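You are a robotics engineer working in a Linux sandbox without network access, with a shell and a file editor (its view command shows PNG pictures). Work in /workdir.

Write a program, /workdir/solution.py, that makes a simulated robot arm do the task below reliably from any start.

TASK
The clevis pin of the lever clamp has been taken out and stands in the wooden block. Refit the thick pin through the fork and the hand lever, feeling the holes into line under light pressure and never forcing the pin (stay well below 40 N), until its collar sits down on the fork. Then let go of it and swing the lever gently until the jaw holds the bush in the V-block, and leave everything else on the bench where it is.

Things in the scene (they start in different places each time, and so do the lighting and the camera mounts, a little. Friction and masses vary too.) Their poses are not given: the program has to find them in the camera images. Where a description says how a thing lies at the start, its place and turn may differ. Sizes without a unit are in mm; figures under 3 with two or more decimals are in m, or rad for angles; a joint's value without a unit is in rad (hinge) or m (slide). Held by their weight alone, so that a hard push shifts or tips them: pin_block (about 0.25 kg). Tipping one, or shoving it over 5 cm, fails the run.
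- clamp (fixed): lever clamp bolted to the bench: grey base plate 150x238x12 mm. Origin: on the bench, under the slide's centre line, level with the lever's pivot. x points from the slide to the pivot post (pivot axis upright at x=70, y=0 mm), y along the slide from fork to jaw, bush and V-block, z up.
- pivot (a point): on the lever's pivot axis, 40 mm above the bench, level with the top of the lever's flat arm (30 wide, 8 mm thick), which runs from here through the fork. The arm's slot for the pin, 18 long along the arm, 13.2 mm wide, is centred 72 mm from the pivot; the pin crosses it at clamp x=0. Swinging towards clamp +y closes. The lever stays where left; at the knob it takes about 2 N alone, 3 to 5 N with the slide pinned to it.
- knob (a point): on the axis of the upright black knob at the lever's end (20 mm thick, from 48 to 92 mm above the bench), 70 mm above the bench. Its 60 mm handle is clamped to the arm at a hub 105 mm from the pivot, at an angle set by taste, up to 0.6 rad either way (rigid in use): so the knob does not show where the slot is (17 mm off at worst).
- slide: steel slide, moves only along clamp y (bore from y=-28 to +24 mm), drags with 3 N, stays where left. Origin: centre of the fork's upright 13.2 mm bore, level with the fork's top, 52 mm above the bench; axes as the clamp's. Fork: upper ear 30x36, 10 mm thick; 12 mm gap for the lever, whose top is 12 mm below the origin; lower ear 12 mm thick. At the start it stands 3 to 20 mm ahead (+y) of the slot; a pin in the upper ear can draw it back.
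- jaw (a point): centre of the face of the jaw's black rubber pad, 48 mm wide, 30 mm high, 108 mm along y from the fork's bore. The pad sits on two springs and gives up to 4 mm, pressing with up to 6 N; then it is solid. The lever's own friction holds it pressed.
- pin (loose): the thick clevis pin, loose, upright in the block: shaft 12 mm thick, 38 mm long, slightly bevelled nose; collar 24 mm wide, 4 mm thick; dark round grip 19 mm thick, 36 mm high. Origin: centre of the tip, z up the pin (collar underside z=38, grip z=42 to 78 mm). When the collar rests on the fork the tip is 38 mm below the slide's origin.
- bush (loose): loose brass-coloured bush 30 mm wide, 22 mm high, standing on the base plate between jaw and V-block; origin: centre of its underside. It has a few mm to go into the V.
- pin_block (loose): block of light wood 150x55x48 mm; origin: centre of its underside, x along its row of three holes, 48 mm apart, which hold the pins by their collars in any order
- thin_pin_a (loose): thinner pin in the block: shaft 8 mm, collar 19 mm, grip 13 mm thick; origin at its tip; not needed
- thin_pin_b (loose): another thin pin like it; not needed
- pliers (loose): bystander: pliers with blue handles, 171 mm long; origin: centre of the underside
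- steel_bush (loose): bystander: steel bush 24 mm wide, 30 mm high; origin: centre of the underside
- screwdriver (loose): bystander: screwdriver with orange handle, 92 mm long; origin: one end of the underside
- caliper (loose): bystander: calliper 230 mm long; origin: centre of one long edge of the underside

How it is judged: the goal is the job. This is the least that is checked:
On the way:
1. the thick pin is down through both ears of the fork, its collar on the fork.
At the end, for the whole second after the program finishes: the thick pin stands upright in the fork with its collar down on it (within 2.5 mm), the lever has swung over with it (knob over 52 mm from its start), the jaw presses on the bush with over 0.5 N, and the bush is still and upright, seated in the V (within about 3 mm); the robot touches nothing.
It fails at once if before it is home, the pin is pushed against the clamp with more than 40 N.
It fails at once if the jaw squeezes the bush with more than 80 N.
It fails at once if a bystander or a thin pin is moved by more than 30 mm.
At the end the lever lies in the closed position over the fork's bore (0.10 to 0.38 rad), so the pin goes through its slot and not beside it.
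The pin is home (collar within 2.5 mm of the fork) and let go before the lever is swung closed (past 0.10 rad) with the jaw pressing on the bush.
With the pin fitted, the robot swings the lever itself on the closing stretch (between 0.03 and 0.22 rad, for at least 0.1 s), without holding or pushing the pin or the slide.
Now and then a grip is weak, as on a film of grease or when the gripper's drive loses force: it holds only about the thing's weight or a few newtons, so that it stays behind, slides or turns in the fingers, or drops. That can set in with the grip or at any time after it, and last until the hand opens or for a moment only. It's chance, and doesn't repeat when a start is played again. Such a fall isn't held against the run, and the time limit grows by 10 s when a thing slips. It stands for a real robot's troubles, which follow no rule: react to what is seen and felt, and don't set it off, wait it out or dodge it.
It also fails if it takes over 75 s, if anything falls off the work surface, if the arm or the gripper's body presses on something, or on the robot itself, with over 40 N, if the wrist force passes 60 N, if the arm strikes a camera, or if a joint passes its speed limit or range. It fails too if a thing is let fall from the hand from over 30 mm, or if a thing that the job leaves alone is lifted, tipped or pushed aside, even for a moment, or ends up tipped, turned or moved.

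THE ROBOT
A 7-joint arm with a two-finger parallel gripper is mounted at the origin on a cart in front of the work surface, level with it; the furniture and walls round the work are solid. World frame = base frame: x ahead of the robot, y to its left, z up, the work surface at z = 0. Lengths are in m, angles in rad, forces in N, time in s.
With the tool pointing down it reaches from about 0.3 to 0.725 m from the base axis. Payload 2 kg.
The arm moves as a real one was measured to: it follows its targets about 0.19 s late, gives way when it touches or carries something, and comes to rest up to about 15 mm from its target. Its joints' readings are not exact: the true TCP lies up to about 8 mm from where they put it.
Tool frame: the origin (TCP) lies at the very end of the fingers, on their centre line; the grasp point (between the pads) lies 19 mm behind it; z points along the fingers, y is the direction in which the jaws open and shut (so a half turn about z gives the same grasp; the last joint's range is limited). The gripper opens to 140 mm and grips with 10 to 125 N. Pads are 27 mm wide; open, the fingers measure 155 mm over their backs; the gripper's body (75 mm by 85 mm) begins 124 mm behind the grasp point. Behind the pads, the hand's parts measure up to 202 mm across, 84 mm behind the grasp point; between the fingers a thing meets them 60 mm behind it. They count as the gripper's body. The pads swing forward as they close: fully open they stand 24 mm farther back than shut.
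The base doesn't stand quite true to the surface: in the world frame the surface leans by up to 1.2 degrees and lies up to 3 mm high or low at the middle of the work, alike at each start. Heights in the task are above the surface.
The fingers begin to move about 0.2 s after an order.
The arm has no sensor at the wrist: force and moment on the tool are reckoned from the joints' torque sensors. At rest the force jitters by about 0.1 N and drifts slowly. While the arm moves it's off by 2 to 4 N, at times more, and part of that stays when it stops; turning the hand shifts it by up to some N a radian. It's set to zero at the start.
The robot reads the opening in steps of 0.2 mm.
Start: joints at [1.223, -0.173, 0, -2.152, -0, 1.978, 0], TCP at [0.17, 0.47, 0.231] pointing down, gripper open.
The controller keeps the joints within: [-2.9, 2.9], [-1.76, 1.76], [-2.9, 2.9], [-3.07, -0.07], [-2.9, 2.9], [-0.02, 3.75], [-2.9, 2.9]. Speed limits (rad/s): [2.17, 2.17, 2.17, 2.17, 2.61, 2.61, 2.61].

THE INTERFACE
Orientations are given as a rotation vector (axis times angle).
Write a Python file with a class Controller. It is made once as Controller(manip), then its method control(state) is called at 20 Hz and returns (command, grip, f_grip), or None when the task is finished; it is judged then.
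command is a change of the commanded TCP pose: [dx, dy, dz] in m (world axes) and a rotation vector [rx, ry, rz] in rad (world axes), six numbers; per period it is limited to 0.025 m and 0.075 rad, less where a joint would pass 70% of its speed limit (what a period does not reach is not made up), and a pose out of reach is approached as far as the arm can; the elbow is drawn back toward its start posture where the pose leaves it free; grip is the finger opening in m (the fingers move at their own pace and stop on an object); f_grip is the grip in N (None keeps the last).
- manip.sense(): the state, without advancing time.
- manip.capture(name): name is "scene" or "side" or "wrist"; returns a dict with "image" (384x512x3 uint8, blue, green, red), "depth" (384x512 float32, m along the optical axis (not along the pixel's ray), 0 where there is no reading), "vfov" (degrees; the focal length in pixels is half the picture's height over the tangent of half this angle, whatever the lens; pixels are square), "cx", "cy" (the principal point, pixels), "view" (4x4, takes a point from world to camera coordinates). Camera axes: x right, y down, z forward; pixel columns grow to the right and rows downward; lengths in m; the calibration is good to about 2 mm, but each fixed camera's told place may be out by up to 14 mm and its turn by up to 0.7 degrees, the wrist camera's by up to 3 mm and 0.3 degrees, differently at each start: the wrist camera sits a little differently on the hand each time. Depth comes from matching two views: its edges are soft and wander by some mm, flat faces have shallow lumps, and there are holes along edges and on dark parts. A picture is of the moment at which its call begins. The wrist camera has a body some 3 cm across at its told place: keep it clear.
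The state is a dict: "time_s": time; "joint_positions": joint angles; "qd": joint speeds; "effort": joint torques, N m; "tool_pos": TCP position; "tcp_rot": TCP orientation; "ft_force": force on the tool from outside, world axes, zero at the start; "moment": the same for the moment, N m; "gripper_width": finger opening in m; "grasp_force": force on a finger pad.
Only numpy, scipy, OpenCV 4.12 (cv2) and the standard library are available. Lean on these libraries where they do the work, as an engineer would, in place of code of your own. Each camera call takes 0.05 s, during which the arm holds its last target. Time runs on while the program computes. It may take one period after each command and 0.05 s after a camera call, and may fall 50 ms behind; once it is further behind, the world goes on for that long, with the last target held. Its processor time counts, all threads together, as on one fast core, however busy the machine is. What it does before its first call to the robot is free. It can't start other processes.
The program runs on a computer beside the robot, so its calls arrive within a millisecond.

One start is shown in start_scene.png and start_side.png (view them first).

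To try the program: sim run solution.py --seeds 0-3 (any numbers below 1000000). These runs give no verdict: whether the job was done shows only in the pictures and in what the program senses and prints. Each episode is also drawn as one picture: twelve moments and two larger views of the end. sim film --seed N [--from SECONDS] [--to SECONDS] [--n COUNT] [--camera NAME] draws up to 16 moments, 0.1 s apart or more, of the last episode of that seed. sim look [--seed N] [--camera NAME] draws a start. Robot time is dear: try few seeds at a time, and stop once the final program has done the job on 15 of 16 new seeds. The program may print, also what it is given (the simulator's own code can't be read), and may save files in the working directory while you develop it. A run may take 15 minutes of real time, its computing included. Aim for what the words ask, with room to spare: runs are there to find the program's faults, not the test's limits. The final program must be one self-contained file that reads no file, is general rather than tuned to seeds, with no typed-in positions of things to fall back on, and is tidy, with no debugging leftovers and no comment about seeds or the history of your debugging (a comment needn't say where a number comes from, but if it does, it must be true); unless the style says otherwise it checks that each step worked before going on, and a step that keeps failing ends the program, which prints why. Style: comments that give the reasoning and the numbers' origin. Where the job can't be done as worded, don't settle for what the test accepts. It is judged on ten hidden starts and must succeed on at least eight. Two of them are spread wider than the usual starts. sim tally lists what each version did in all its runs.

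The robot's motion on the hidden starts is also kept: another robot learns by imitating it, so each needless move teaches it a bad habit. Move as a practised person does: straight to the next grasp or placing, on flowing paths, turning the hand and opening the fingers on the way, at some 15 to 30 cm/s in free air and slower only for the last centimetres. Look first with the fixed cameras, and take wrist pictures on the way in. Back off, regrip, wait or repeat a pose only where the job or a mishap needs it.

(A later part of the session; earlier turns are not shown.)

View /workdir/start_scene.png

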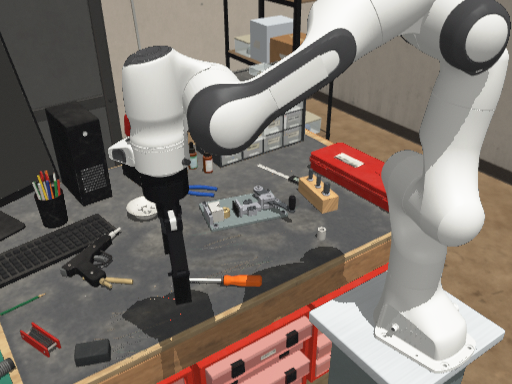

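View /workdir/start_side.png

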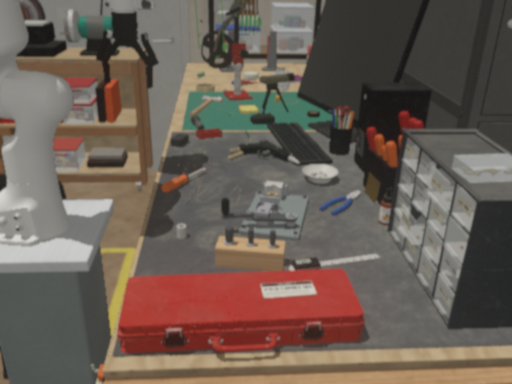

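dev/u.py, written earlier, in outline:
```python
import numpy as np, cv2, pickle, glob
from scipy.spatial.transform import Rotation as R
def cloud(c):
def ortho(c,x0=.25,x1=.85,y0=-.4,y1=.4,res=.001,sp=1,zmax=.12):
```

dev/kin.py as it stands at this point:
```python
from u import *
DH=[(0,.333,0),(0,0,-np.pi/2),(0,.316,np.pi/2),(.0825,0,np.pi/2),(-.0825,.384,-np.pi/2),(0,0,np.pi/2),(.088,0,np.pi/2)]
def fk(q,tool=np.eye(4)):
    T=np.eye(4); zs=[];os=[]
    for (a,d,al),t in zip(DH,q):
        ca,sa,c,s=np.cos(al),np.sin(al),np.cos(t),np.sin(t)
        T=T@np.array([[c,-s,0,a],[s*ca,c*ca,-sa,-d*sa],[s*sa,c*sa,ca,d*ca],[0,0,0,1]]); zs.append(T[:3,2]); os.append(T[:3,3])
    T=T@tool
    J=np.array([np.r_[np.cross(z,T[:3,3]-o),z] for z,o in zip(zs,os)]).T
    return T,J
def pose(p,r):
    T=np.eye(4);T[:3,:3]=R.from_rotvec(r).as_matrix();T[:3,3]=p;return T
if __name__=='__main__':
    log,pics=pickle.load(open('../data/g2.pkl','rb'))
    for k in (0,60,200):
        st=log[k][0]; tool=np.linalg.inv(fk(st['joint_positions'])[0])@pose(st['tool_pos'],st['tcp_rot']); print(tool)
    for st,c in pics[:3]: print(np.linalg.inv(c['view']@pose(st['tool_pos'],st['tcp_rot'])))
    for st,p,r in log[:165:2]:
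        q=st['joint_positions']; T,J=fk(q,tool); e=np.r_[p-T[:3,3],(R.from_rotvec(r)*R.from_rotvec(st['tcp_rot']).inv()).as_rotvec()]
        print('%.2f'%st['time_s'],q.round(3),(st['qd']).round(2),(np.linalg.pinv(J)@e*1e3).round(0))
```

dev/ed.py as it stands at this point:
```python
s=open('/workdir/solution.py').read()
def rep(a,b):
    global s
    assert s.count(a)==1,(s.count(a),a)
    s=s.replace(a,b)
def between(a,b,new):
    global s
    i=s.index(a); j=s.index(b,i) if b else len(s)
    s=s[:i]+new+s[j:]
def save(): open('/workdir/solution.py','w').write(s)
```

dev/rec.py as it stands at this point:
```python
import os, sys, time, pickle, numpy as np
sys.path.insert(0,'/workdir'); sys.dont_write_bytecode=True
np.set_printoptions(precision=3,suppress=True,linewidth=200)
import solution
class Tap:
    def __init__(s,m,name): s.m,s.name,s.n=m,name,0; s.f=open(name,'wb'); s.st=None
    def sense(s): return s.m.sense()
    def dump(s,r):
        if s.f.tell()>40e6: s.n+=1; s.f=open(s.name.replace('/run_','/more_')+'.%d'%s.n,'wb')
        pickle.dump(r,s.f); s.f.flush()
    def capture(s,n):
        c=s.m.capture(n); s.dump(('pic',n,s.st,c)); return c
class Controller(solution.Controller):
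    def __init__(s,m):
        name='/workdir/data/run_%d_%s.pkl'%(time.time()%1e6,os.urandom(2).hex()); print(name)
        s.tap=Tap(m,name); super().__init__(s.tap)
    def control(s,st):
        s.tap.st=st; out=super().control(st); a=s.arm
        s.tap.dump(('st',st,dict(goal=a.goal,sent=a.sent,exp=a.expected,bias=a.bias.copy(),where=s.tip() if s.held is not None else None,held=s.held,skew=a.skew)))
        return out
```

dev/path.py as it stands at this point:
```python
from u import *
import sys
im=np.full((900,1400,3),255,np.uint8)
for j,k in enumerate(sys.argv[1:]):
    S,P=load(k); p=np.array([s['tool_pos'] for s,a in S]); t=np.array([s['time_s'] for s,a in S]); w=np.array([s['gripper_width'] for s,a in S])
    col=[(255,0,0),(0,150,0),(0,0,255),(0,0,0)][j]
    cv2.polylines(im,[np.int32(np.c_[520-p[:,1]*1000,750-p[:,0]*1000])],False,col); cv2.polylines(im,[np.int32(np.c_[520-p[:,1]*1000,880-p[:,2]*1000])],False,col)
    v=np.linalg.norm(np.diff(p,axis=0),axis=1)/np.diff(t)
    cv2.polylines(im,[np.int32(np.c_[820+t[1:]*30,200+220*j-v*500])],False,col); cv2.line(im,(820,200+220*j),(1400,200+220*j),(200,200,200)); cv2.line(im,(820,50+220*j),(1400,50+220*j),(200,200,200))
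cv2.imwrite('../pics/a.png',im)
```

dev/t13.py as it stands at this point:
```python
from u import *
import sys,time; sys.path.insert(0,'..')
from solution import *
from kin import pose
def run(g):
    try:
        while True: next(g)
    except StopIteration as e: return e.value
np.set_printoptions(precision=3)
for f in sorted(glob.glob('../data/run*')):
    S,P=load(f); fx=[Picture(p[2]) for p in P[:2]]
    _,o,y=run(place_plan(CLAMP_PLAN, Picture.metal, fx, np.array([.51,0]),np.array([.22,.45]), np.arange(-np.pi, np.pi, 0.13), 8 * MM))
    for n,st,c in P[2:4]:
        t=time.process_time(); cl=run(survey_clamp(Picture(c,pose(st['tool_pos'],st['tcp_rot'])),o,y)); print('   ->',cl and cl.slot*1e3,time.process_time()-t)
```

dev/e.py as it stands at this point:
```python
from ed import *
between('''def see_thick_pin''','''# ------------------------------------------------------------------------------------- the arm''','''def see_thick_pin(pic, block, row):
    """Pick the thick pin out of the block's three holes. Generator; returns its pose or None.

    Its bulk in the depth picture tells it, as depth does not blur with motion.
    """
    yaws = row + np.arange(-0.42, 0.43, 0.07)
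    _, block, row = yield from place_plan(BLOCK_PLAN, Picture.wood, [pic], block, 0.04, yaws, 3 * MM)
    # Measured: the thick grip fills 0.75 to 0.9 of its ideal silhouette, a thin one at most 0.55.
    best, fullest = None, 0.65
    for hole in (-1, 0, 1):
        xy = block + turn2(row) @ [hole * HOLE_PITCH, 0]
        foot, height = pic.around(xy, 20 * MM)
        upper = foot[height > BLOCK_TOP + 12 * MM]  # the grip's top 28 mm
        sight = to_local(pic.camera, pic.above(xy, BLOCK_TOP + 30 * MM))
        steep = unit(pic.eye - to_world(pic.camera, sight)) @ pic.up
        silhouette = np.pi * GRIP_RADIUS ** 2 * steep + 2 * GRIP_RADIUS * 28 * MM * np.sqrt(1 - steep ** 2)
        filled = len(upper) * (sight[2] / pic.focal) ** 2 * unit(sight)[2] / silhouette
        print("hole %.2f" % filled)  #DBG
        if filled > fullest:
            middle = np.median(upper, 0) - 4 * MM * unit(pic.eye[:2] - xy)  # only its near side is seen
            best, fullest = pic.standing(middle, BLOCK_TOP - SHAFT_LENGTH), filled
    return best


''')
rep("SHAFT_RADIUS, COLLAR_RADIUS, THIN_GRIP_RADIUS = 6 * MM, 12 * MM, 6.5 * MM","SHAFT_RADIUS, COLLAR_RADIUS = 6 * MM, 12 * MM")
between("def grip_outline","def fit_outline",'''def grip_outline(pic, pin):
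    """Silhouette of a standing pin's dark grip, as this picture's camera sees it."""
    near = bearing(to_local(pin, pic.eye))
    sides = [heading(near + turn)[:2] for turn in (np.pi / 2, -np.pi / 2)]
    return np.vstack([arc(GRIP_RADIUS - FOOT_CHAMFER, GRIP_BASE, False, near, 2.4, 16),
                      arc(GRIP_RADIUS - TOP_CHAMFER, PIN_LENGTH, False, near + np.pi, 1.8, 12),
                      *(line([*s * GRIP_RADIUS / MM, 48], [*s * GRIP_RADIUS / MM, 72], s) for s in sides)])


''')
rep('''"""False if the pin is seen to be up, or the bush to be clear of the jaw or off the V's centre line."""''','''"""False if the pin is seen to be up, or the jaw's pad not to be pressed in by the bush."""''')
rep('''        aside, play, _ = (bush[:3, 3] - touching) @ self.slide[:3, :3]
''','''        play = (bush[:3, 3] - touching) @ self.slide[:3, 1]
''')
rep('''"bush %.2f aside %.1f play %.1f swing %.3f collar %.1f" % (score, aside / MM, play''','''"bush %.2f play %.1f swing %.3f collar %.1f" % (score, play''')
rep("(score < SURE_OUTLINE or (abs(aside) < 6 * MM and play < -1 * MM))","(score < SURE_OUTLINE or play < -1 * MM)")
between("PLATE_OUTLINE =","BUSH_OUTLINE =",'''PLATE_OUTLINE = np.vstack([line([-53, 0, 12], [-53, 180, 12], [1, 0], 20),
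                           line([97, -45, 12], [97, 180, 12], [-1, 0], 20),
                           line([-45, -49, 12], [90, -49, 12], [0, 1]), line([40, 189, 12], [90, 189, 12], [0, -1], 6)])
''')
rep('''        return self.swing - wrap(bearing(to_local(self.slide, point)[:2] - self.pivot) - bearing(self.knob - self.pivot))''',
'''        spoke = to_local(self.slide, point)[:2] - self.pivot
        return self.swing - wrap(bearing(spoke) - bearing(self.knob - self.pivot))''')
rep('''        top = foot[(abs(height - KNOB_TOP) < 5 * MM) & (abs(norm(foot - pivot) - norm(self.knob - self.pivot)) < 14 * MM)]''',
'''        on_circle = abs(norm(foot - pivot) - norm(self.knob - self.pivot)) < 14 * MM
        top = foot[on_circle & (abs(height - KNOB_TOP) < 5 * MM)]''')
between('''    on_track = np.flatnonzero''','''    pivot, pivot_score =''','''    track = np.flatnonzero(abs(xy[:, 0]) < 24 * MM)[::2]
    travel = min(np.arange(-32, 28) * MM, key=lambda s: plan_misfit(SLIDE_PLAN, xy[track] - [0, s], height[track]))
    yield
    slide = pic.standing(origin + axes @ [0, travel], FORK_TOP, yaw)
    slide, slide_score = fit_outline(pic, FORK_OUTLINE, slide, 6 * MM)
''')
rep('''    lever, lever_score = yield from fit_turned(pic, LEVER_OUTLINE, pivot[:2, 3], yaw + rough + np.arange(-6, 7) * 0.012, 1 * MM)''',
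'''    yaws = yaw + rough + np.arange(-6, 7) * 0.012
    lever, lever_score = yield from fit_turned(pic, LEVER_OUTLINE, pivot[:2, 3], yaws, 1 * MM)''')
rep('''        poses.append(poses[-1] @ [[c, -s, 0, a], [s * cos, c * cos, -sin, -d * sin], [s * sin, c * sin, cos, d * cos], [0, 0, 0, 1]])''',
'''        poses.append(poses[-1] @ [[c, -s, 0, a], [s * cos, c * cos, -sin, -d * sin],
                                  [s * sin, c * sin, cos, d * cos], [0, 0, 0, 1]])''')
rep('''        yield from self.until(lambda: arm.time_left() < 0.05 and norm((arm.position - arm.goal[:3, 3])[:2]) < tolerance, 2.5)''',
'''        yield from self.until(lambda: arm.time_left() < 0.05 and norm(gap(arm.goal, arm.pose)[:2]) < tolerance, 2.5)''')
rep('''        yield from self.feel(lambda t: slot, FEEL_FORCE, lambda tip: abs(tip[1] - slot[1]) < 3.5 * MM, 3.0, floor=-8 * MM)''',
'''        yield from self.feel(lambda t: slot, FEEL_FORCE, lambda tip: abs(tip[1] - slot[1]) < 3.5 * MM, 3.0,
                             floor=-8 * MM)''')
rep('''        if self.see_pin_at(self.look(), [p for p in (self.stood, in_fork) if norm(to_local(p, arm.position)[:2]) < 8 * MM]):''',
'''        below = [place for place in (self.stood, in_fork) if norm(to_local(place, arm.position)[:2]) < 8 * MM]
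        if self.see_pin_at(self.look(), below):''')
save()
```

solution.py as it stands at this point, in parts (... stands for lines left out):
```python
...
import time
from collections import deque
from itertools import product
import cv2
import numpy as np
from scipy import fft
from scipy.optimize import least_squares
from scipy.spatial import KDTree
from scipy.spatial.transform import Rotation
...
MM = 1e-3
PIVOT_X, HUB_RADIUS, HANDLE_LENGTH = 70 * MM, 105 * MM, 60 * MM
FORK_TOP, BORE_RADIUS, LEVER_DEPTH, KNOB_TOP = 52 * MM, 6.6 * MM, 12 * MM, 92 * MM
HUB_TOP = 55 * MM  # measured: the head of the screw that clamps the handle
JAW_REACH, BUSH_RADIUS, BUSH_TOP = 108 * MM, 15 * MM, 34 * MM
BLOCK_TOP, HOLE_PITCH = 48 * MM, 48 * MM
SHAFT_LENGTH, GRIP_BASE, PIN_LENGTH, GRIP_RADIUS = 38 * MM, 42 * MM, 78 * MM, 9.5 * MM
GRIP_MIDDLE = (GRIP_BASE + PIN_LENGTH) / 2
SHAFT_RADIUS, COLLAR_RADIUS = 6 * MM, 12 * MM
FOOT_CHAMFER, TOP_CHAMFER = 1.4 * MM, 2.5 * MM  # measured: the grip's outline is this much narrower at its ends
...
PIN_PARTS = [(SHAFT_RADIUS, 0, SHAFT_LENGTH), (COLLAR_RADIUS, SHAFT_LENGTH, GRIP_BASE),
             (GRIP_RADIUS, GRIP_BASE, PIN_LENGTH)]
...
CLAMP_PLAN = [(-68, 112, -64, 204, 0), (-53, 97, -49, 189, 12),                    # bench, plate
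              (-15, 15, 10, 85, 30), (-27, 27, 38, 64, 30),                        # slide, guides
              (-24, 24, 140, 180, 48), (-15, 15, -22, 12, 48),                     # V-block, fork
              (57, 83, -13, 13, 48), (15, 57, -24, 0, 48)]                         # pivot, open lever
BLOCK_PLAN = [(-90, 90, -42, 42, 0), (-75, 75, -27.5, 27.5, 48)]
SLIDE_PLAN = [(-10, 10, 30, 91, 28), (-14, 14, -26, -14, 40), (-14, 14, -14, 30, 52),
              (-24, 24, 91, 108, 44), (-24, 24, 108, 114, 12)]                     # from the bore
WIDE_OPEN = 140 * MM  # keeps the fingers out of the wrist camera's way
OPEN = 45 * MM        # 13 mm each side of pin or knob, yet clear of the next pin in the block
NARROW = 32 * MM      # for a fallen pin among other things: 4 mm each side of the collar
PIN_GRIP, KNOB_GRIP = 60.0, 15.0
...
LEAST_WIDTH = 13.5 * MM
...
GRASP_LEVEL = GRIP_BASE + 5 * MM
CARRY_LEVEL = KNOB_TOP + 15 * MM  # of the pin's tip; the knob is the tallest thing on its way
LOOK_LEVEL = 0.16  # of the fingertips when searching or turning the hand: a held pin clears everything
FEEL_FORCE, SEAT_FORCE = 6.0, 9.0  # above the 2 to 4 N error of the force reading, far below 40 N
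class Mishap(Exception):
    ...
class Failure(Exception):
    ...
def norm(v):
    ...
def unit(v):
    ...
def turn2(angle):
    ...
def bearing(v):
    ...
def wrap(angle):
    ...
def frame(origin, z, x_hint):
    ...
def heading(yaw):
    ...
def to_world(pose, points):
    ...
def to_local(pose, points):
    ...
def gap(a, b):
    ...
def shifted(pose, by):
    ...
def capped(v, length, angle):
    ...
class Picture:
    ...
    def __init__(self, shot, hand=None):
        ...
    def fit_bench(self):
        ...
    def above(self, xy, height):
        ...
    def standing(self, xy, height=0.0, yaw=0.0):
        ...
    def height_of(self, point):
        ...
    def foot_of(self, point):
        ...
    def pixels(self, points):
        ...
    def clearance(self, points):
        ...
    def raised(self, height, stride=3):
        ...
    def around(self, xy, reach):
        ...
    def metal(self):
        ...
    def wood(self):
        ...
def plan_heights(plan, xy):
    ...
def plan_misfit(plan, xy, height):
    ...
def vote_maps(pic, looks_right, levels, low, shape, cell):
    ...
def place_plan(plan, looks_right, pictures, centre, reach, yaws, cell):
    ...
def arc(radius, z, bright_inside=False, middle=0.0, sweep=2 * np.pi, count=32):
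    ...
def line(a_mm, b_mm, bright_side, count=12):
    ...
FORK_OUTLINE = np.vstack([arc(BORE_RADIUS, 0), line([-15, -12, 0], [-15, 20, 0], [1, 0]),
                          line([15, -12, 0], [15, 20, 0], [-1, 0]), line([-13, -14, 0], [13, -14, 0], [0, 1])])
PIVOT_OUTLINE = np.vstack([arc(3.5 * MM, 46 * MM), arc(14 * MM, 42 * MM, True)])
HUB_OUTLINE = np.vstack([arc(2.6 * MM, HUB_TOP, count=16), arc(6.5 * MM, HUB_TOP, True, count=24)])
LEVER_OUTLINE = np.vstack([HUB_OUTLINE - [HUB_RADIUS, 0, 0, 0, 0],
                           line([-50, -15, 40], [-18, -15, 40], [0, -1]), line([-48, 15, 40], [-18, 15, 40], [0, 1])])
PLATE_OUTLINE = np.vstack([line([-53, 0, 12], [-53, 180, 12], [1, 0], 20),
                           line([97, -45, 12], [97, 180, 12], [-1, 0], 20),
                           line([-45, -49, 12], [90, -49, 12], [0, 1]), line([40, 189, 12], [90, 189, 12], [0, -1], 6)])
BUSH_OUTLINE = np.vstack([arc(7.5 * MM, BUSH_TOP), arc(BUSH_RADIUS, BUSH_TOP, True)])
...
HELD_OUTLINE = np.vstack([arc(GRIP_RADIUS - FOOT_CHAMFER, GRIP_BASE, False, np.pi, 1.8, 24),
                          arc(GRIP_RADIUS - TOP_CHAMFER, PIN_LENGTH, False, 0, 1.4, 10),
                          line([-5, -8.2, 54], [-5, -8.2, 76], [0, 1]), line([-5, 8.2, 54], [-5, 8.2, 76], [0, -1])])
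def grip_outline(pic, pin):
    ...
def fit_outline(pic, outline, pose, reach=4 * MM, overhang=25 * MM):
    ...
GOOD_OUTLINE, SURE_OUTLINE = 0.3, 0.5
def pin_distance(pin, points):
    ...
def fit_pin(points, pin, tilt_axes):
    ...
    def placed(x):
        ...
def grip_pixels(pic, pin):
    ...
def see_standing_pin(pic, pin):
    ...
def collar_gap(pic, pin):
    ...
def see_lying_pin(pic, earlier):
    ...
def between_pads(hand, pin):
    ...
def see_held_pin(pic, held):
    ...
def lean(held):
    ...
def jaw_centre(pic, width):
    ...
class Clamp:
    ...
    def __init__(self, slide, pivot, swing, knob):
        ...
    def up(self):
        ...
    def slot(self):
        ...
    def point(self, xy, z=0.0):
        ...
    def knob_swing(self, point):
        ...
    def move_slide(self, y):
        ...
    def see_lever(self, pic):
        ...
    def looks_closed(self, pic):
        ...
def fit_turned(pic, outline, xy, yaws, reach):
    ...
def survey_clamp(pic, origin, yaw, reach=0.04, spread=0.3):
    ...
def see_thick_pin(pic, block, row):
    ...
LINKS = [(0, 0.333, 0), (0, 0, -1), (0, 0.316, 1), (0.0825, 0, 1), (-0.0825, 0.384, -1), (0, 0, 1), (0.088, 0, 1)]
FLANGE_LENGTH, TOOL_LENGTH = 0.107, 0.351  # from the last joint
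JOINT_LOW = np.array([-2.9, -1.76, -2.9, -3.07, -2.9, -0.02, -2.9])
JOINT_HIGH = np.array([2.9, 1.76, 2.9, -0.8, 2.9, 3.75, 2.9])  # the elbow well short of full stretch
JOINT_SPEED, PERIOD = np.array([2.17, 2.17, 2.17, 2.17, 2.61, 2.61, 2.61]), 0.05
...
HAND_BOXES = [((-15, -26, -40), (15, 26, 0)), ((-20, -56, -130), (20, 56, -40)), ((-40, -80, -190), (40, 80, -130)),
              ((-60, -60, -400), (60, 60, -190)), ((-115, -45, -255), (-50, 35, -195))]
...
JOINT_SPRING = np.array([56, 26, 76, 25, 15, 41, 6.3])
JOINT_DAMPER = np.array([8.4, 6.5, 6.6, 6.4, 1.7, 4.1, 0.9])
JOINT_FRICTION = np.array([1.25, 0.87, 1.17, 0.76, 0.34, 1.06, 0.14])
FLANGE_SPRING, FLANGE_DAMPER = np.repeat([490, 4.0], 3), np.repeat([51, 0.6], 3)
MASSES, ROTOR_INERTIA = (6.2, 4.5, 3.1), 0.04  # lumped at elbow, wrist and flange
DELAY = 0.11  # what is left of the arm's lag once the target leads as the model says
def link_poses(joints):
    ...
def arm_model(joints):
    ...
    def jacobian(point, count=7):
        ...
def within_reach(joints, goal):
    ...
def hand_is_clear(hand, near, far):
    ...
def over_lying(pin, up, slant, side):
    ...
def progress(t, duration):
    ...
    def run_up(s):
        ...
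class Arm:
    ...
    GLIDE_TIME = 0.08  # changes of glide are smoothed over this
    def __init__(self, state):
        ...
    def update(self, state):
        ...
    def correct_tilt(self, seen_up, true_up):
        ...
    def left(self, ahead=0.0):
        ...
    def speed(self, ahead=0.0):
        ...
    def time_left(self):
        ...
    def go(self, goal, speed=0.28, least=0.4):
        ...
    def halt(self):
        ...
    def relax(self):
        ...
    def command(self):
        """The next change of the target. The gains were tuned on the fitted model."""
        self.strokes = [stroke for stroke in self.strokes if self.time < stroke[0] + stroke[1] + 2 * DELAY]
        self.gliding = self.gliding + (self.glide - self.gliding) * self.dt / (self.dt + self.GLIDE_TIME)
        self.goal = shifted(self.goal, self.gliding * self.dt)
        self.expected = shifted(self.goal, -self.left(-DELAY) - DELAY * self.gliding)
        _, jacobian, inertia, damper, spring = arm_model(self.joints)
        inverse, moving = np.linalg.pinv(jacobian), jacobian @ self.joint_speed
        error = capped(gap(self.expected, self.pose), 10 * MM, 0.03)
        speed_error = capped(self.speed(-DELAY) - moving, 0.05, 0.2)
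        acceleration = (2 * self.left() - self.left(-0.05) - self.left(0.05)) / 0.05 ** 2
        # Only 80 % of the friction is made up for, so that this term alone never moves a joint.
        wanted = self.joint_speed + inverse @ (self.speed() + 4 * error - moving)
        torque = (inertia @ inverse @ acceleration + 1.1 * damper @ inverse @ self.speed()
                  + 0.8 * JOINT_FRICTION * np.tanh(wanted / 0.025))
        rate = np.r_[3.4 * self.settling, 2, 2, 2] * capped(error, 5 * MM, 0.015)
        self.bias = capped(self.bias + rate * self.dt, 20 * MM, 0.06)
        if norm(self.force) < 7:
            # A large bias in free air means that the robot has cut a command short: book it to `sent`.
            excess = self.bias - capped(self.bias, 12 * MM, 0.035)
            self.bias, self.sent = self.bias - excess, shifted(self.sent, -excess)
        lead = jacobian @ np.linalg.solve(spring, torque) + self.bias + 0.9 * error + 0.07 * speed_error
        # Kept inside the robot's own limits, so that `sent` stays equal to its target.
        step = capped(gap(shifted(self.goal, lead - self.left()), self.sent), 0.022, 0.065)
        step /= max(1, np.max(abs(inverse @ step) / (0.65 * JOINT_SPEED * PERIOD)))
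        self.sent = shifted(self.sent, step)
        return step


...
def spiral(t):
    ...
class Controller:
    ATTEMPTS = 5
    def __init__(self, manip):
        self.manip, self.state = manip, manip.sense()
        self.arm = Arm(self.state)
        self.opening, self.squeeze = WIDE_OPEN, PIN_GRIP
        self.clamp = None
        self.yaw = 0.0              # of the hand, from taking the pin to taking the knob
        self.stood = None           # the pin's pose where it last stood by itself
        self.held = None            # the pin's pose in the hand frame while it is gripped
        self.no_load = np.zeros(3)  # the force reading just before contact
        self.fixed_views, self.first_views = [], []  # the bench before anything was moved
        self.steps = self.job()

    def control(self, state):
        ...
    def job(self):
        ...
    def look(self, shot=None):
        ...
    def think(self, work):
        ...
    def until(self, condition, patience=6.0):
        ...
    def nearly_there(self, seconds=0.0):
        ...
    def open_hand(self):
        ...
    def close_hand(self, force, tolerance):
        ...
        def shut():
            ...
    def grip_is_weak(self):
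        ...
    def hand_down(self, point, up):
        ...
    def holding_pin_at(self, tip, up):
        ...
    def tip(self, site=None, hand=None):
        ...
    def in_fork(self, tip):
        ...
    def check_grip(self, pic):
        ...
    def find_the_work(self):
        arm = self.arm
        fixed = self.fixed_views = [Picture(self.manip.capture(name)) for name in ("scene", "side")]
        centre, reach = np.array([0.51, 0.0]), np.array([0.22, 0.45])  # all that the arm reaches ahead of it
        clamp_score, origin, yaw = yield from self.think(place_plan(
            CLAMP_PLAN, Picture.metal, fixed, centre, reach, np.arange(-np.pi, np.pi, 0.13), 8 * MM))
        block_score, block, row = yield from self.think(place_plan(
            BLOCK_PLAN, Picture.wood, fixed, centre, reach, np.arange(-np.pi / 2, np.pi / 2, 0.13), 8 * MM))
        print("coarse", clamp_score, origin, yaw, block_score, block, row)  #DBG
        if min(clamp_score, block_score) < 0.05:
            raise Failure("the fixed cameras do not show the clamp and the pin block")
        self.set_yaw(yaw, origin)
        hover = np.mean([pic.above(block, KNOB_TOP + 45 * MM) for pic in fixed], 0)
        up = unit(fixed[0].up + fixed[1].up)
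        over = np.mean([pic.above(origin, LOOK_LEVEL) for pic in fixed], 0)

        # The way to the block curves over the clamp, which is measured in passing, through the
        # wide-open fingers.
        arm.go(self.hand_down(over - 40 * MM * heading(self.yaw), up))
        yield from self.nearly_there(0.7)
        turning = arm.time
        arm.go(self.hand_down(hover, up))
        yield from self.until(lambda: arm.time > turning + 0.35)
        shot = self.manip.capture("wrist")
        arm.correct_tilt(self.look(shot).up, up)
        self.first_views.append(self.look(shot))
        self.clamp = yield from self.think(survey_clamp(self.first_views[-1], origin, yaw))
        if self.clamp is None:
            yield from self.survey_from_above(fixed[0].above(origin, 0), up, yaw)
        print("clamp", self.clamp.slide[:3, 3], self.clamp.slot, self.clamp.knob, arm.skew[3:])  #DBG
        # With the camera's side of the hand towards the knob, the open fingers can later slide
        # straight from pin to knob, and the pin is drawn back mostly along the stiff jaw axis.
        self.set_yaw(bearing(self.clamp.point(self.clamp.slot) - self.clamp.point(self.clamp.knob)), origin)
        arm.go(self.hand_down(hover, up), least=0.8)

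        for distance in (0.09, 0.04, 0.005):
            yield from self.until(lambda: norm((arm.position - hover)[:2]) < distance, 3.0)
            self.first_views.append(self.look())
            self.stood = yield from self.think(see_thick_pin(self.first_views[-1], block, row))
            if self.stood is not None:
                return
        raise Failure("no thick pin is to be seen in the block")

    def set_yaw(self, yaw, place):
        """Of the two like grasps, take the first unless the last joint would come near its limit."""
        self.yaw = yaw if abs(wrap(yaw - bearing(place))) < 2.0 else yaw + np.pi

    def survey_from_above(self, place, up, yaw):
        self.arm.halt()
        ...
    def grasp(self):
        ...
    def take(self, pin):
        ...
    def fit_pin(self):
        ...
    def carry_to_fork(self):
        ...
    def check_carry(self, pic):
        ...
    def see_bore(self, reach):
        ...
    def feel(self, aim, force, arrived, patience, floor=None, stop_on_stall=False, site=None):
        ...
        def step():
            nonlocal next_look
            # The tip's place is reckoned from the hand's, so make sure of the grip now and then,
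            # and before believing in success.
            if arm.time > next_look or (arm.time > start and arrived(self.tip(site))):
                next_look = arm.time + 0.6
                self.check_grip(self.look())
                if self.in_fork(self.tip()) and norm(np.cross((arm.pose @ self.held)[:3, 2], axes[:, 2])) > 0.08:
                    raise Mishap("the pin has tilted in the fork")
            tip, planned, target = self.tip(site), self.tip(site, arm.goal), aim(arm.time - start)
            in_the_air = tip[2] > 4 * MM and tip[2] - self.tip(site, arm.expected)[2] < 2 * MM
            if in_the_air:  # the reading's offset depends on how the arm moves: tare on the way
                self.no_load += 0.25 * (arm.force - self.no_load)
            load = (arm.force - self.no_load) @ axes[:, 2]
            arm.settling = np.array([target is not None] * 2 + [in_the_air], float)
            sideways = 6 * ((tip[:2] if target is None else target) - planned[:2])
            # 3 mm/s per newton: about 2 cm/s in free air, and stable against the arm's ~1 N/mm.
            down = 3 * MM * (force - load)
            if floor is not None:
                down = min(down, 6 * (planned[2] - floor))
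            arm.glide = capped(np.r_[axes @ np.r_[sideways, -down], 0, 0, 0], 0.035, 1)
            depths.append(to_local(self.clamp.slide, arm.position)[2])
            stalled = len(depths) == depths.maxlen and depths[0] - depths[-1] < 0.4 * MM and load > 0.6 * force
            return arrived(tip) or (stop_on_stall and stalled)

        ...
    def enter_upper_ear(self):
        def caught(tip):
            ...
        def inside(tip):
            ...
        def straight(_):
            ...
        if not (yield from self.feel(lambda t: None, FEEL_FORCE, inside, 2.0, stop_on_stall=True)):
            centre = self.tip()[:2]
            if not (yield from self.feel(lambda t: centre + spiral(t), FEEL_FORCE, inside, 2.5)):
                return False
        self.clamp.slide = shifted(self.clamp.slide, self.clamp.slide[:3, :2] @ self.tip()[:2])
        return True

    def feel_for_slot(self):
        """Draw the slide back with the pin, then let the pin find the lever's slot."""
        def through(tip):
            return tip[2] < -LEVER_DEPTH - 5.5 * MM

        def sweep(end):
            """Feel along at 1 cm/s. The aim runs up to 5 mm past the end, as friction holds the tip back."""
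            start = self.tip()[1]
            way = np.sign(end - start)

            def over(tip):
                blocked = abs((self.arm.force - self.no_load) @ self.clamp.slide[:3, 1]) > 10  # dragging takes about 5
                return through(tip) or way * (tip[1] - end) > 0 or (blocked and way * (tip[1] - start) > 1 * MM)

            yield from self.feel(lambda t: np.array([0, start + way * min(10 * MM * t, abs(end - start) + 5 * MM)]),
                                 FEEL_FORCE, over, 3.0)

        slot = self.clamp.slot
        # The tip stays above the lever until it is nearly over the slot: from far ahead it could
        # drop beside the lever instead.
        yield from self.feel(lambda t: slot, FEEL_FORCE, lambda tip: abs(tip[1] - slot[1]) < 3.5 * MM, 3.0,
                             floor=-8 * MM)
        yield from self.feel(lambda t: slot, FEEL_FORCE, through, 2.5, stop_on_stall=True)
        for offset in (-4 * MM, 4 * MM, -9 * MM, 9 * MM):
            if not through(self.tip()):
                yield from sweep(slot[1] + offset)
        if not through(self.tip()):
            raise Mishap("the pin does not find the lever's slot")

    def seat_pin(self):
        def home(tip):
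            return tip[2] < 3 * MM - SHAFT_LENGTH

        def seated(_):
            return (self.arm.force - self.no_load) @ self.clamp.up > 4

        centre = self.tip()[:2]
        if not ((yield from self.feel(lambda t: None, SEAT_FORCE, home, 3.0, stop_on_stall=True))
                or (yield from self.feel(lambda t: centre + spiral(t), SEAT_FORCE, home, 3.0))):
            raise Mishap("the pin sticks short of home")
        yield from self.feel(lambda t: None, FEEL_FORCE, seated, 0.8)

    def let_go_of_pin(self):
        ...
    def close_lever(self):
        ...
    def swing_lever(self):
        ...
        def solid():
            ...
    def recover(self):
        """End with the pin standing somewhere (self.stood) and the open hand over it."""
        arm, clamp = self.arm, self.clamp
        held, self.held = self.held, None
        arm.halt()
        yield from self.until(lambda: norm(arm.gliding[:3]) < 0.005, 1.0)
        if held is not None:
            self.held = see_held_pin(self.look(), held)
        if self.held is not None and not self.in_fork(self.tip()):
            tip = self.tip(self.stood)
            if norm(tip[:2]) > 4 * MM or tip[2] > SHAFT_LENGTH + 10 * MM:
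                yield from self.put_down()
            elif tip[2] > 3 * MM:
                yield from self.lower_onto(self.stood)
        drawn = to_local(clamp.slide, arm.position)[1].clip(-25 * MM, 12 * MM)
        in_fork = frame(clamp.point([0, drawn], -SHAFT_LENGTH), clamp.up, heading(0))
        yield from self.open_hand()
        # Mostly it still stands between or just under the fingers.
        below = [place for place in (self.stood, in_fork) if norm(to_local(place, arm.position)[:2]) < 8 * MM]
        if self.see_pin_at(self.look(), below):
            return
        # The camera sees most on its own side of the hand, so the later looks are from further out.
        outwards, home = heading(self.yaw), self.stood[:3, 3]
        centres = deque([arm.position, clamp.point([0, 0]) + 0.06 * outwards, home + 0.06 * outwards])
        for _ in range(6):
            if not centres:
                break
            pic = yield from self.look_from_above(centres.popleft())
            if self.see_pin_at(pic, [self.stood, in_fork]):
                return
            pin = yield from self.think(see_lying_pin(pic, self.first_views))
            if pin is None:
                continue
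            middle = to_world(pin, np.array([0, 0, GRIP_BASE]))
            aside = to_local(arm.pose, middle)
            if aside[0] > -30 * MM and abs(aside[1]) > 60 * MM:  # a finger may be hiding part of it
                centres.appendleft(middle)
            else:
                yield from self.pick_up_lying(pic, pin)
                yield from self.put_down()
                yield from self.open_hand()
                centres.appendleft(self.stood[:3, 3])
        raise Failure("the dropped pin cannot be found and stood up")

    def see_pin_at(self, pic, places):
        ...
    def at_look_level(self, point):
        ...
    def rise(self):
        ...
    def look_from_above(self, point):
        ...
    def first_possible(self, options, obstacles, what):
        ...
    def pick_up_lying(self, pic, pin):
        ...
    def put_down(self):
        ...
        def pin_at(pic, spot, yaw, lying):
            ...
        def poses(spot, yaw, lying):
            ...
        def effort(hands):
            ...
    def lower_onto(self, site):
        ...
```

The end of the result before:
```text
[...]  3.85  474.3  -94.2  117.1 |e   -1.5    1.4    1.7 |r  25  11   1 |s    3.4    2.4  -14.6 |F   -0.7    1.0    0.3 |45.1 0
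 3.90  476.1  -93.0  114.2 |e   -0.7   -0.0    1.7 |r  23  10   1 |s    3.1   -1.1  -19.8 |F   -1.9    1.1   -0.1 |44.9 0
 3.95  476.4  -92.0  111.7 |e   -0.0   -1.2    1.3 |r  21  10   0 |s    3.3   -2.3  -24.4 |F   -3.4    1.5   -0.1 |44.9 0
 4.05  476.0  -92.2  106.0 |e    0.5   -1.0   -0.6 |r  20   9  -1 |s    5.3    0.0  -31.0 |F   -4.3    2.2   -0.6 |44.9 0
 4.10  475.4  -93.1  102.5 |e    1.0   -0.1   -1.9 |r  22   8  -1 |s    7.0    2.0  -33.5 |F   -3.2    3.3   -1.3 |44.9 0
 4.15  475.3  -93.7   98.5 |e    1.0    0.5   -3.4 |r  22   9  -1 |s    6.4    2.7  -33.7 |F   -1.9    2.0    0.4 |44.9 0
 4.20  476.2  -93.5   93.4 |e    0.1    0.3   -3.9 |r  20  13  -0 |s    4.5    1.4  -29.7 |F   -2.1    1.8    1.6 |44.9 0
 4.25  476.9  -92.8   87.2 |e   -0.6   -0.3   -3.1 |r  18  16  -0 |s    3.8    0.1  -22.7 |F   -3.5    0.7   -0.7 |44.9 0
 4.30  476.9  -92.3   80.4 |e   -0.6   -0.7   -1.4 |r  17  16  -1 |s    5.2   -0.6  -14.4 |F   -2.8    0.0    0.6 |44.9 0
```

```bash
cd /workdir/dev; cat > t24.py <<'E'
from u import *
import sys,io,contextlib; sys.path.insert(0,'..')
from solution import *
from kin import pose
np.set_printoptions(precision=1)
def run(g):
    try:
        while True: next(g)
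    except StopIteration as e: return e.value
for f in sorted(glob.glob('../data/run*'))[11:]:
  S,P=load(f); fx=[Picture(p[2]) for p in P[:2]]
  _,b,r=run(place_plan(BLOCK_PLAN, Picture.wood, fx, np.array([.51,0]),np.array([.22,.45]), np.arange(-np.pi/2, np.pi/2, 0.13), 8 * MM))
  true=[s['tool_pos'][:2] for s,a in S if a.get('held') is not None][0]
  n,st,c=P[2]; pic=Picture(c,pose(st['tool_pos'],st['tcp_rot'])); o=io.StringIO(); t=time.process_time()
  with contextlib.redirect_stdout(o): p=run(see_thick_pin(pic,b,r))
  print(f[-8:-4],'%.2f'%norm(st['tool_pos'][:2]-b),o.getvalue().replace('hole','').replace('\n',''),None if p is None else (p[:2,3]-true)*1e3,'%.3f'%(time.process_time()-t))
E
OMP_NUM_THREADS=1 python t24.py
```

```text
02a8 0.26  0.10 0.12 0.24 None 0.015
edfa 0.27  0.00 0.20 0.82 [-0.1  2.9] 0.022
fc39 0.16  0.85 0.47 0.00 [-1.  -2.6] 0.018
ffc9 0.26  0.46 0.85 0.00 [-1.5  2.2] 0.016
0a8d 0.27  0.00 0.20 0.82 [0.3 3.1] 0.016
2d1f 0.17  0.50 0.51 0.82 [-0.8 -2.2] 0.016
6038 0.31  0.11 0.00 0.00 None 0.014
93fd 0.31  0.00 0.00 0.00 None 0.014
555f 0.15  0.83 0.47 0.52 [-1.3 -0.6] 0.016
6a94 0.34  0.00 0.00 0.00 None 0.023
a77b 0.33  0.00 0.00 0.00 None 0.023
a828 0.19  0.83 0.50 0.44 [-1.6  0.3] 0.017
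7dd3 0.14  0.85 0.50 0.50 [-1.6 -1. ] 0.024
83d7 0.19  0.86 0.51 0.47 [-1.8  0. ] 0.027
5f23 0.18  0.48 0.82 0.30 [-0.5  1.1] 0.031
fd29 0.17  0.44 0.80 0.45 [-0.7 -0.9] 0.023
5601 0.19  0.85 0.51 0.50 [-1.7  0.3] 0.016
5abf 0.17  0.50 0.78 0.43 [-0.2 -0.9] 0.018
6801 0.14  0.82 0.51 0.48 [-1.5 -0.2] 0.033
8096 0.34  0.00 0.00 0.00 None 0.014
ba25 0.28  0.05 0.00 0.49 None 0.014
ecc0 0.17  0.47 0.72 0.40 [-0.2 -1.9] 0.019
cd20 0.18  0.47 0.50 0.85 [-1.6  1.4] 0.017
3286 0.29  0.00 0.00 0.00 None 0.014
5715 0.41  0.00 0.00 0.00 None 0.013
6b7d 0.17  0.47 0.72 0.40 [-0.2 -1.9] 0.025
c1f3 0.28  0.00 0.00 0.00 None 0.022
dbca 0.25  0.50 0.83 0.00 [0.5 0.8] 0.016
13e7 0.23  0.49 0.35 0.00 None 0.016
3fce 0.14  0.85 0.47 0.07 [-2.   1.8] 0.016
6315 0.15  0.47 0.51 0.82 [-1.5 -0.5] 0.026
ea2d 0.18  0.81 0.47 0.34 [-2.6  1.3] 0.027
5f2d 0.15  0.48 0.45 0.82 [-1.7 -0.5] 0.018
801a 0.28  0.00 0.00 0.00 None 0.014
9cfc 0.19  0.49 0.83 0.40 [-0.6 -1.5] 0.016
8040 0.18  0.50 0.54 0.00 None 0.016
```

```bash
cd /workdir/dev; cat > e.py <<'E'
from ed import *
rep('''        if filled > fullest:
''','''        if fullest < filled < 1.1 and abs(np.percentile(height, 98) - (BLOCK_TOP + PIN_LENGTH - SHAFT_LENGTH)) < 6 * MM:
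''')
rep('''        turning = arm.time
        arm.go(self.hand_down(hover, up))''','''        turning = arm.time
        arm.go(self.hand_down(hover, up), speed=0.22)''')
between('''        arm.go(self.hand_down(hover, up), least=0.8)''','''    def set_yaw''','''
        # If the block is near, that picture shows it too; if not, look again on the way.
        self.stood = yield from self.think(see_thick_pin(self.first_views[-1], *self.block))
        if self.stood is not None:
            return
        arm.go(self.hand_down(hover, up), least=0.8)
        for distance in (0.13, 0.07, 0.005):
            yield from self.until(lambda: norm((arm.position - hover)[:2]) < distance, 3.0)
            self.first_views.append(self.look())
            self.stood = yield from self.think(see_thick_pin(self.first_views[-1], *self.block))
            if self.stood is not None:
                return
        raise Failure("no thick pin is to be seen in the block")

''')
rep('''        self.set_yaw(yaw, origin)
''','''        self.block = block, row
        self.set_yaw(yaw, origin)
''')
rep('''        self.clamp = None
''','''        self.clamp = None
        self.block = None           # the pin block's rough place, and the bearing of its row of holes
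''')
rep('''            if self.see_pin_at(pic, [self.stood, in_fork]):''','''            in_block = yield from self.think(see_thick_pin(pic, *self.block))
            if self.see_pin_at(pic, [self.stood, in_fork] + ([] if in_block is None else [in_block])):''')
rep('''        if norm(self.force) < 7:''','''        if self.settling.all() and norm(self.force) < 7:''')
rep('''            sideways = 6 * ((tip''','''            if target is None:  # let go of what it took to drag the pin here
                arm.bias[:2] *= 0.85
            sideways = 6 * ((tip''')
between('''    def feel_for_slot(self):''','''    def seat_pin''','''    def feel_for_slot(self):
        """Draw the slide back with the pin, and go on over the lever until the pin drops into its slot."""
        def caught(tip):
            return tip[2] < -LEVER_DEPTH - 2.5 * MM

        def through(tip):
            return tip[2] < -LEVER_DEPTH - 5.5 * MM

        def sweep(end):
            """Feel along at 1 cm/s. The aim runs up to 5 mm past the end, as friction holds the tip back."""
            start, aim = self.tip()[1], self.tip(hand=self.arm.goal)[1]
            way = np.sign(end - start)

            def over(tip):
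                drag = -way * (self.arm.force - self.no_load) @ self.clamp.slide[:3, 1]
                return caught(tip) or way * (tip[1] - end) > 0 or drag > 10  # 5 N is usual, 10 the slide's stop

            yield from self.feel(lambda t: [0, aim + way * min(10 * MM * t, way * (end - aim) + 5 * MM)],
                                 FEEL_FORCE, over, 3.0)

        # The tip stays above the lever until it is nearly over the slot: from far ahead it could
        # drop beside the lever instead.
        slot = self.clamp.slot[1]
        if self.tip()[1] > slot + 5 * MM:
            yield from self.feel(lambda t: [0, slot + 2.5 * MM], FEEL_FORCE, lambda tip: tip[1] < slot + 5 * MM, 3.0,
                                 floor=-8.5 * MM)
        for offset in (-3 * MM, 4 * MM, -8 * MM, 9 * MM):
            yield from sweep(slot + offset)
            if caught(self.tip()) and (yield from self.feel(lambda t: None, FEEL_FORCE, through, 1.5)):
                return
        raise Mishap("the pin does not find the lever's slot")

''')
rep("sideways = 6 * ((tip[:2] if target is None else target) - planned[:2])","sideways = 6 * np.subtract(tip[:2] if target is None else target, planned[:2])")
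save()
E
python e.py; cd ..; sim run dev/rec.py --seeds 26,32,34,36 | grep -v '^        ' | tee o1; cd dev; python path.py $(grep -o '_....\.pkl' ../o1 | cut -c2-5)
```

View /workdir/pics/a.png

```text
seed 26: ran (17.65 s)
  peaks (forces smoothed over 0.04 s; joint_speed as a share of its limit): {'wrist_N': 11.77, 'joint_speed': 0.39}
  printed:
    /workdir/data/run_230576_13f7.pkl
    coarse 0.49970946 [0.578 0.071] 0.14620645102419985 0.75278866 [ 0.574 -0.206] -0.01185741560142184
    survey 1.12 0.44 0.54 0.48 0.54 [0.587 0.051] yaw 0.105 rough -0.301 swing -0.272 [0.07  0.007] 228
    clamp [0.59  0.043 0.057] [ 0.    -0.013] [-0.092 -0.035] [ 0.023  0.007 -0.   ]
    hole 0.00
    hole 0.00
    hole 0.00
    hole 0.49
    hole 0.52
    hole 0.71
    pin [ 0.628 -0.215  0.015] 0.009890043136630782 [-0.     0.001  0.   ]
    5.25 held [-0.245 -0.102 45.658] 0.0020361126124775314 [-1.187 -1.085 46.102]
    7.55 bore 0.67 [587.08   43.586  57.488] [-1.079  0.089 38.73 ]
    7.80 bore 0.70 [587.08   43.613  57.52 ] [ 2.127 -1.375 20.881]
    9.10 feel [ 0.509  0.6   -6.578] [-0.525 -0.646  0.865] True
    9.60 feel [ 0.373 -9.414 -9.415] [ 2.786  3.967 -0.333] True
    10.30 feel [  0.683 -15.165 -15.362] [0.359 3.81  3.567] True
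    10.85 feel [  0.656 -13.958 -19.04 ] [0.614 1.442 1.817] True
    11.60 feel [  0.897 -13.554 -35.18 ] [ 0.729 -0.975 -0.417] True
    11.75 feel [  1.727 -13.395 -38.193] [-0.971 -1.152  4.236] True
    home (np.float64(2.1542568263935302e-05), array([  1.948, -13.422, -38.122])) [  0.    -13.215]
    0.205/3.3 0.216/3.4 0.224/4.1 0.229/4.3 0.234/4.5 0.241/5.2 0.245/6.1 0.247/6.7 0.248/6.5 0.250/7.0     pivot [70.     8.286] [70.219  4.915] 0.7271988987922668
    bush 0.47 play -2.9 swing 0.257 collar -0.2
seed 32: ran (16.7 s)
  peaks (forces smoothed over 0.04 s; joint_speed as a share of its limit): {'wrist_N': 10.7, 'joint_speed': 0.33}
  printed:
    /workdir/data/run_230576_01ce.pkl
    coarse 0.5617198 [0.549 0.03 ] -0.15159265358979554 0.8091453 [ 0.42  -0.088] 0.2443449596946718
    survey 1.11 0.55 0.60 0.48 0.46 [0.566 0.016] yaw -0.132 rough -0.200 swing -0.182 [0.07  0.004] 209
    clamp [0.567 0.012 0.059] [ 0.    -0.009] [-0.097 -0.007] [ 0.018  0.011 -0.   ]
    hole 0.49
    hole 0.47
    hole 0.83
    pin [ 0.476 -0.092  0.017] 0.009595126333376808 [ 0.     0.001 -0.   ]
    4.70 held [-0.514 -0.401 46.488] 0.002735853583300839 [-1.556 -1.879 46.553]
    6.50 bore 0.64 [563.347  12.599  59.151] [-0.607 -0.845 35.841]
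    6.70 bore 0.74 [563.475  12.743  59.148] [ 2.609 -1.038 19.068]
    8.00 feel [ 0.925 -0.321 -5.754] [0.654 0.161 1.326] True
    8.40 feel [  1.431  -5.461 -10.387] [0.535 2.79  1.153] True
    9.25 feel [  1.031 -11.608 -14.566] [2.423 4.625 2.491] True
    9.70 feel [  0.73  -10.222 -18.214] [1.66  0.743 2.509] True
    10.50 feel [  1.249  -9.621 -35.274] [ 2.07  -0.358  1.236] True
    11.00 feel [  1.7    -9.318 -38.724] [ 0.575 -0.976  4.029] True
    home (np.float64(-0.00019290685415305348), array([  1.765,  -9.312, -38.577])) [ 0.   -8.66]
    0.206/1.1 0.219/1.2 0.229/1.9 0.235/2.1 0.241/2.4 0.247/2.9 0.253/3.6 0.256/5.2 0.256/6.5 0.257/7.4     pivot [70.     7.237] [70.05   7.326] 0.0
    bush 0.48 play -2.9 swing 0.241 collar -0.5
seed 34: ran (17.4 s)
  peaks (forces smoothed over 0.04 s; joint_speed as a share of its limit): {'wrist_N': 11.29, 'joint_speed': 0.39}
  printed:
    /workdir/data/run_230576_3c15.pkl
    coarse 0.45679873 [0.521 0.105] 0.025758218406028353 1.4855839 [ 0.51 -0.07] -0.19723155346221277
    survey 1.08 0.49 0.87 0.89 0.72 [0.523 0.089] yaw 0.060 rough -0.226 swing -0.213 [0.07  0.007] 217
    clamp [0.524 0.082 0.058] [ 0.    -0.008] [-0.083 -0.049] [ 0.011  0.012 -0.   ]
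    hole 0.49
    hole 0.82
    hole 0.45
    pin [ 0.506 -0.081  0.016] 0.010026460457465552 [-0.     0.001  0.   ]
    4.85 held [ 0.593  0.154 46.78 ] 0.0015229438903433998 [-1.018 -0.923 46.627]
    6.75 bore 0.81 [523.11   83.486  57.981] [ 0.271 -1.317 38.542]
    7.10 bore 0.73 [523.164  83.607  57.989] [ 1.473 -2.215 16.007]
    8.40 feel [ 0.849  0.064 -5.98 ] [ 1.585  0.344 -0.594] True
    9.50 feel [ 0.852 -3.508 -9.624] [ 1.356  2.83  -0.961] True
    10.15 feel [  0.68   -9.084 -14.726] [2.619 3.949 0.238] True
    10.50 feel [  0.514  -9.151 -17.745] [2.306 2.229 0.787] True
    11.15 feel [  0.864  -8.194 -36.541] [1.044 0.58  0.213] True
    11.50 feel [  1.522  -7.937 -38.678] [-2.182 -0.063  4.405] True
    home (np.float64(-7.099758687460767e-05), array([  1.996,  -7.546, -38.457])) [ 0.    -7.713]
    0.206/1.0 0.219/1.3 0.228/1.8 0.234/2.6 0.238/3.1 0.243/3.3 0.251/3.2 0.261/4.4 0.268/6.0 0.269/7.5 0.269/7.7 0.270/8.3     pivot [70.     8.415] [70.652  5.867] 0.8868737816810608
    bush 0.56 play -5.4 swing 0.270 collar -0.1
seed 36: ran (17.55 s)
  peaks (forces smoothed over 0.04 s; joint_speed as a share of its limit): {'wrist_N': 11.9, 'joint_speed': 0.48}
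  printed:
    /workdir/data/run_230576_657b.pkl
    coarse 0.44019312 [0.512 0.123] -0.06624798877131585 1.1495199 [ 0.614 -0.194] 0.18801911836800272
    survey 1.11 0.57 0.86 0.87 0.77 [0.524 0.117] yaw -0.064 rough -0.178 swing -0.171 [0.07  0.007] 132
    clamp [0.524 0.11  0.056] [ 0.    -0.005] [-0.088 -0.039] [ 0.017  0.008 -0.   ]
    hole 0.00
    hole 0.00
    hole 0.00
    hole 0.84
    hole 0.48
    hole 0.00
    pin [ 0.573 -0.205  0.014] 0.009692520839797538 [-0.001  0.002  0.   ]
    5.25 held [ 1.1   -1.881 45.202] -0.00010264949073067617 [-0.549 -1.51  45.554]
    7.75 bore 0.67 [521.844 109.58   56.567] [-1.213  0.855 37.944]
    7.95 bore 0.75 [521.857 109.704  56.547] [ 1.515 -0.021 22.901]
    9.35 feel [ 0.483  1.468 -6.047] [-1.658  1.705  0.511] True
    10.00 feel [  0.933  -0.731 -10.053] [-1.374  3.922 -1.049] True
    10.55 feel [  0.841  -5.468 -15.052] [-0.837  4.032 -0.32 ] True
    10.90 feel [  0.432  -5.277 -18.121] [-1.107  2.924  1.224] True
    11.60 feel [  0.624  -4.491 -36.254] [-0.692 -0.206  0.527] True
    11.85 feel [  0.972  -4.132 -38.813] [-1.657  0.316  4.489] True
    home (np.float64(-0.00042989542278761006), array([  1.582,  -4.331, -38.849])) [ 0.   -4.39]
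    0.206/0.9 0.220/1.8 0.231/2.6 0.239/1.9 0.245/1.8 0.250/2.4 0.257/3.1 0.261/4.4 0.262/5.7 0.263/6.5 0.265/7.4     pivot [70.     8.481] [70.938  7.946] 0.8584198355674744
    bush 0.65 play -5.7 swing 0.265 collar -0.7
seed 26 drawn, picture: /workdir/pics/film_71_26.png
seed 32 drawn, picture: /workdir/pics/film_71_32.png
seed 34 drawn, picture: /workdir/pics/film_71_34.png
seed 36 drawn, picture: /workdir/pics/film_71_36.png
4 run
```

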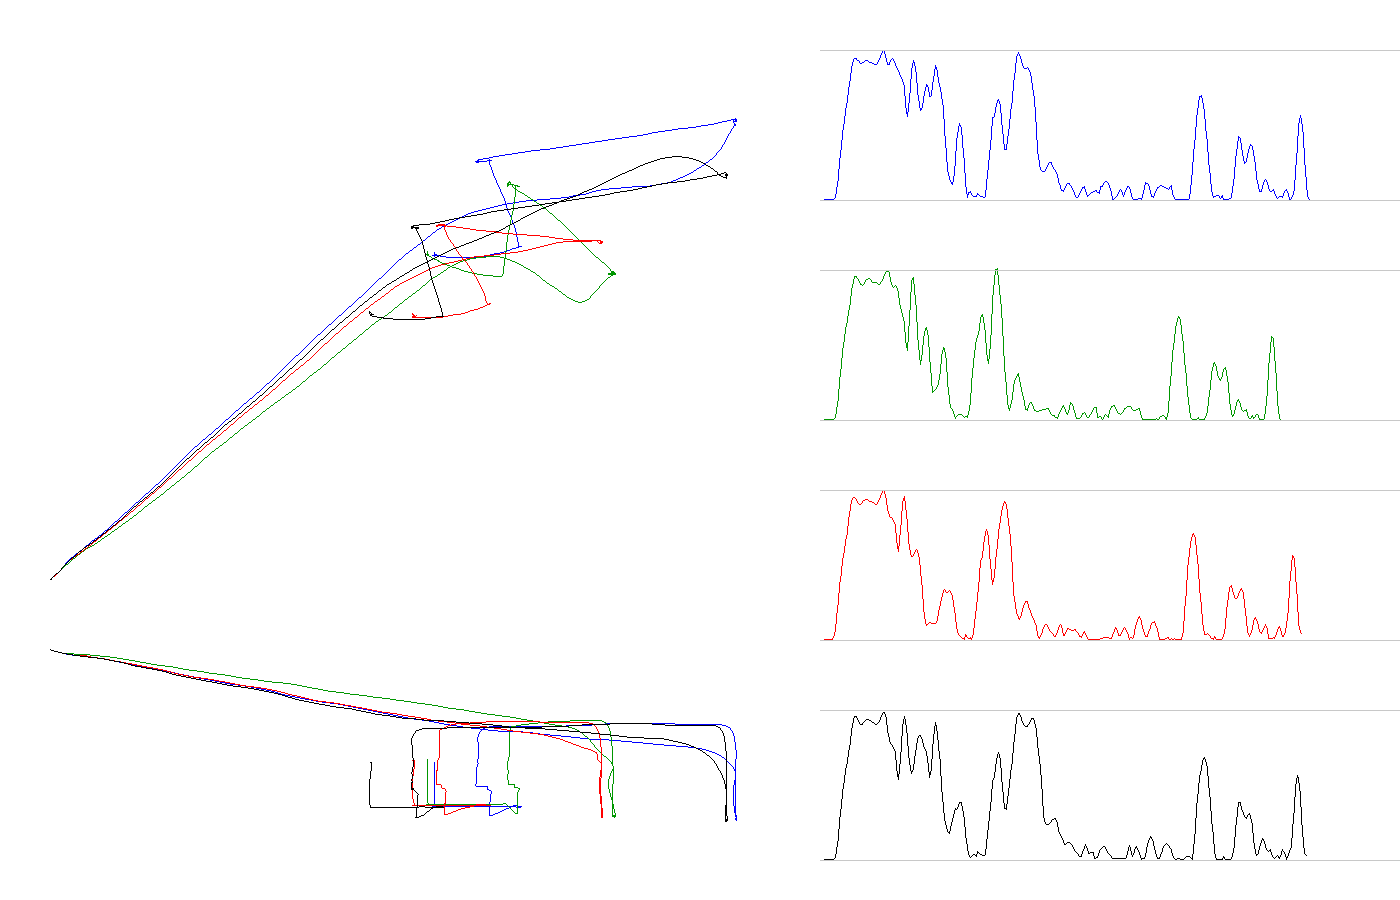

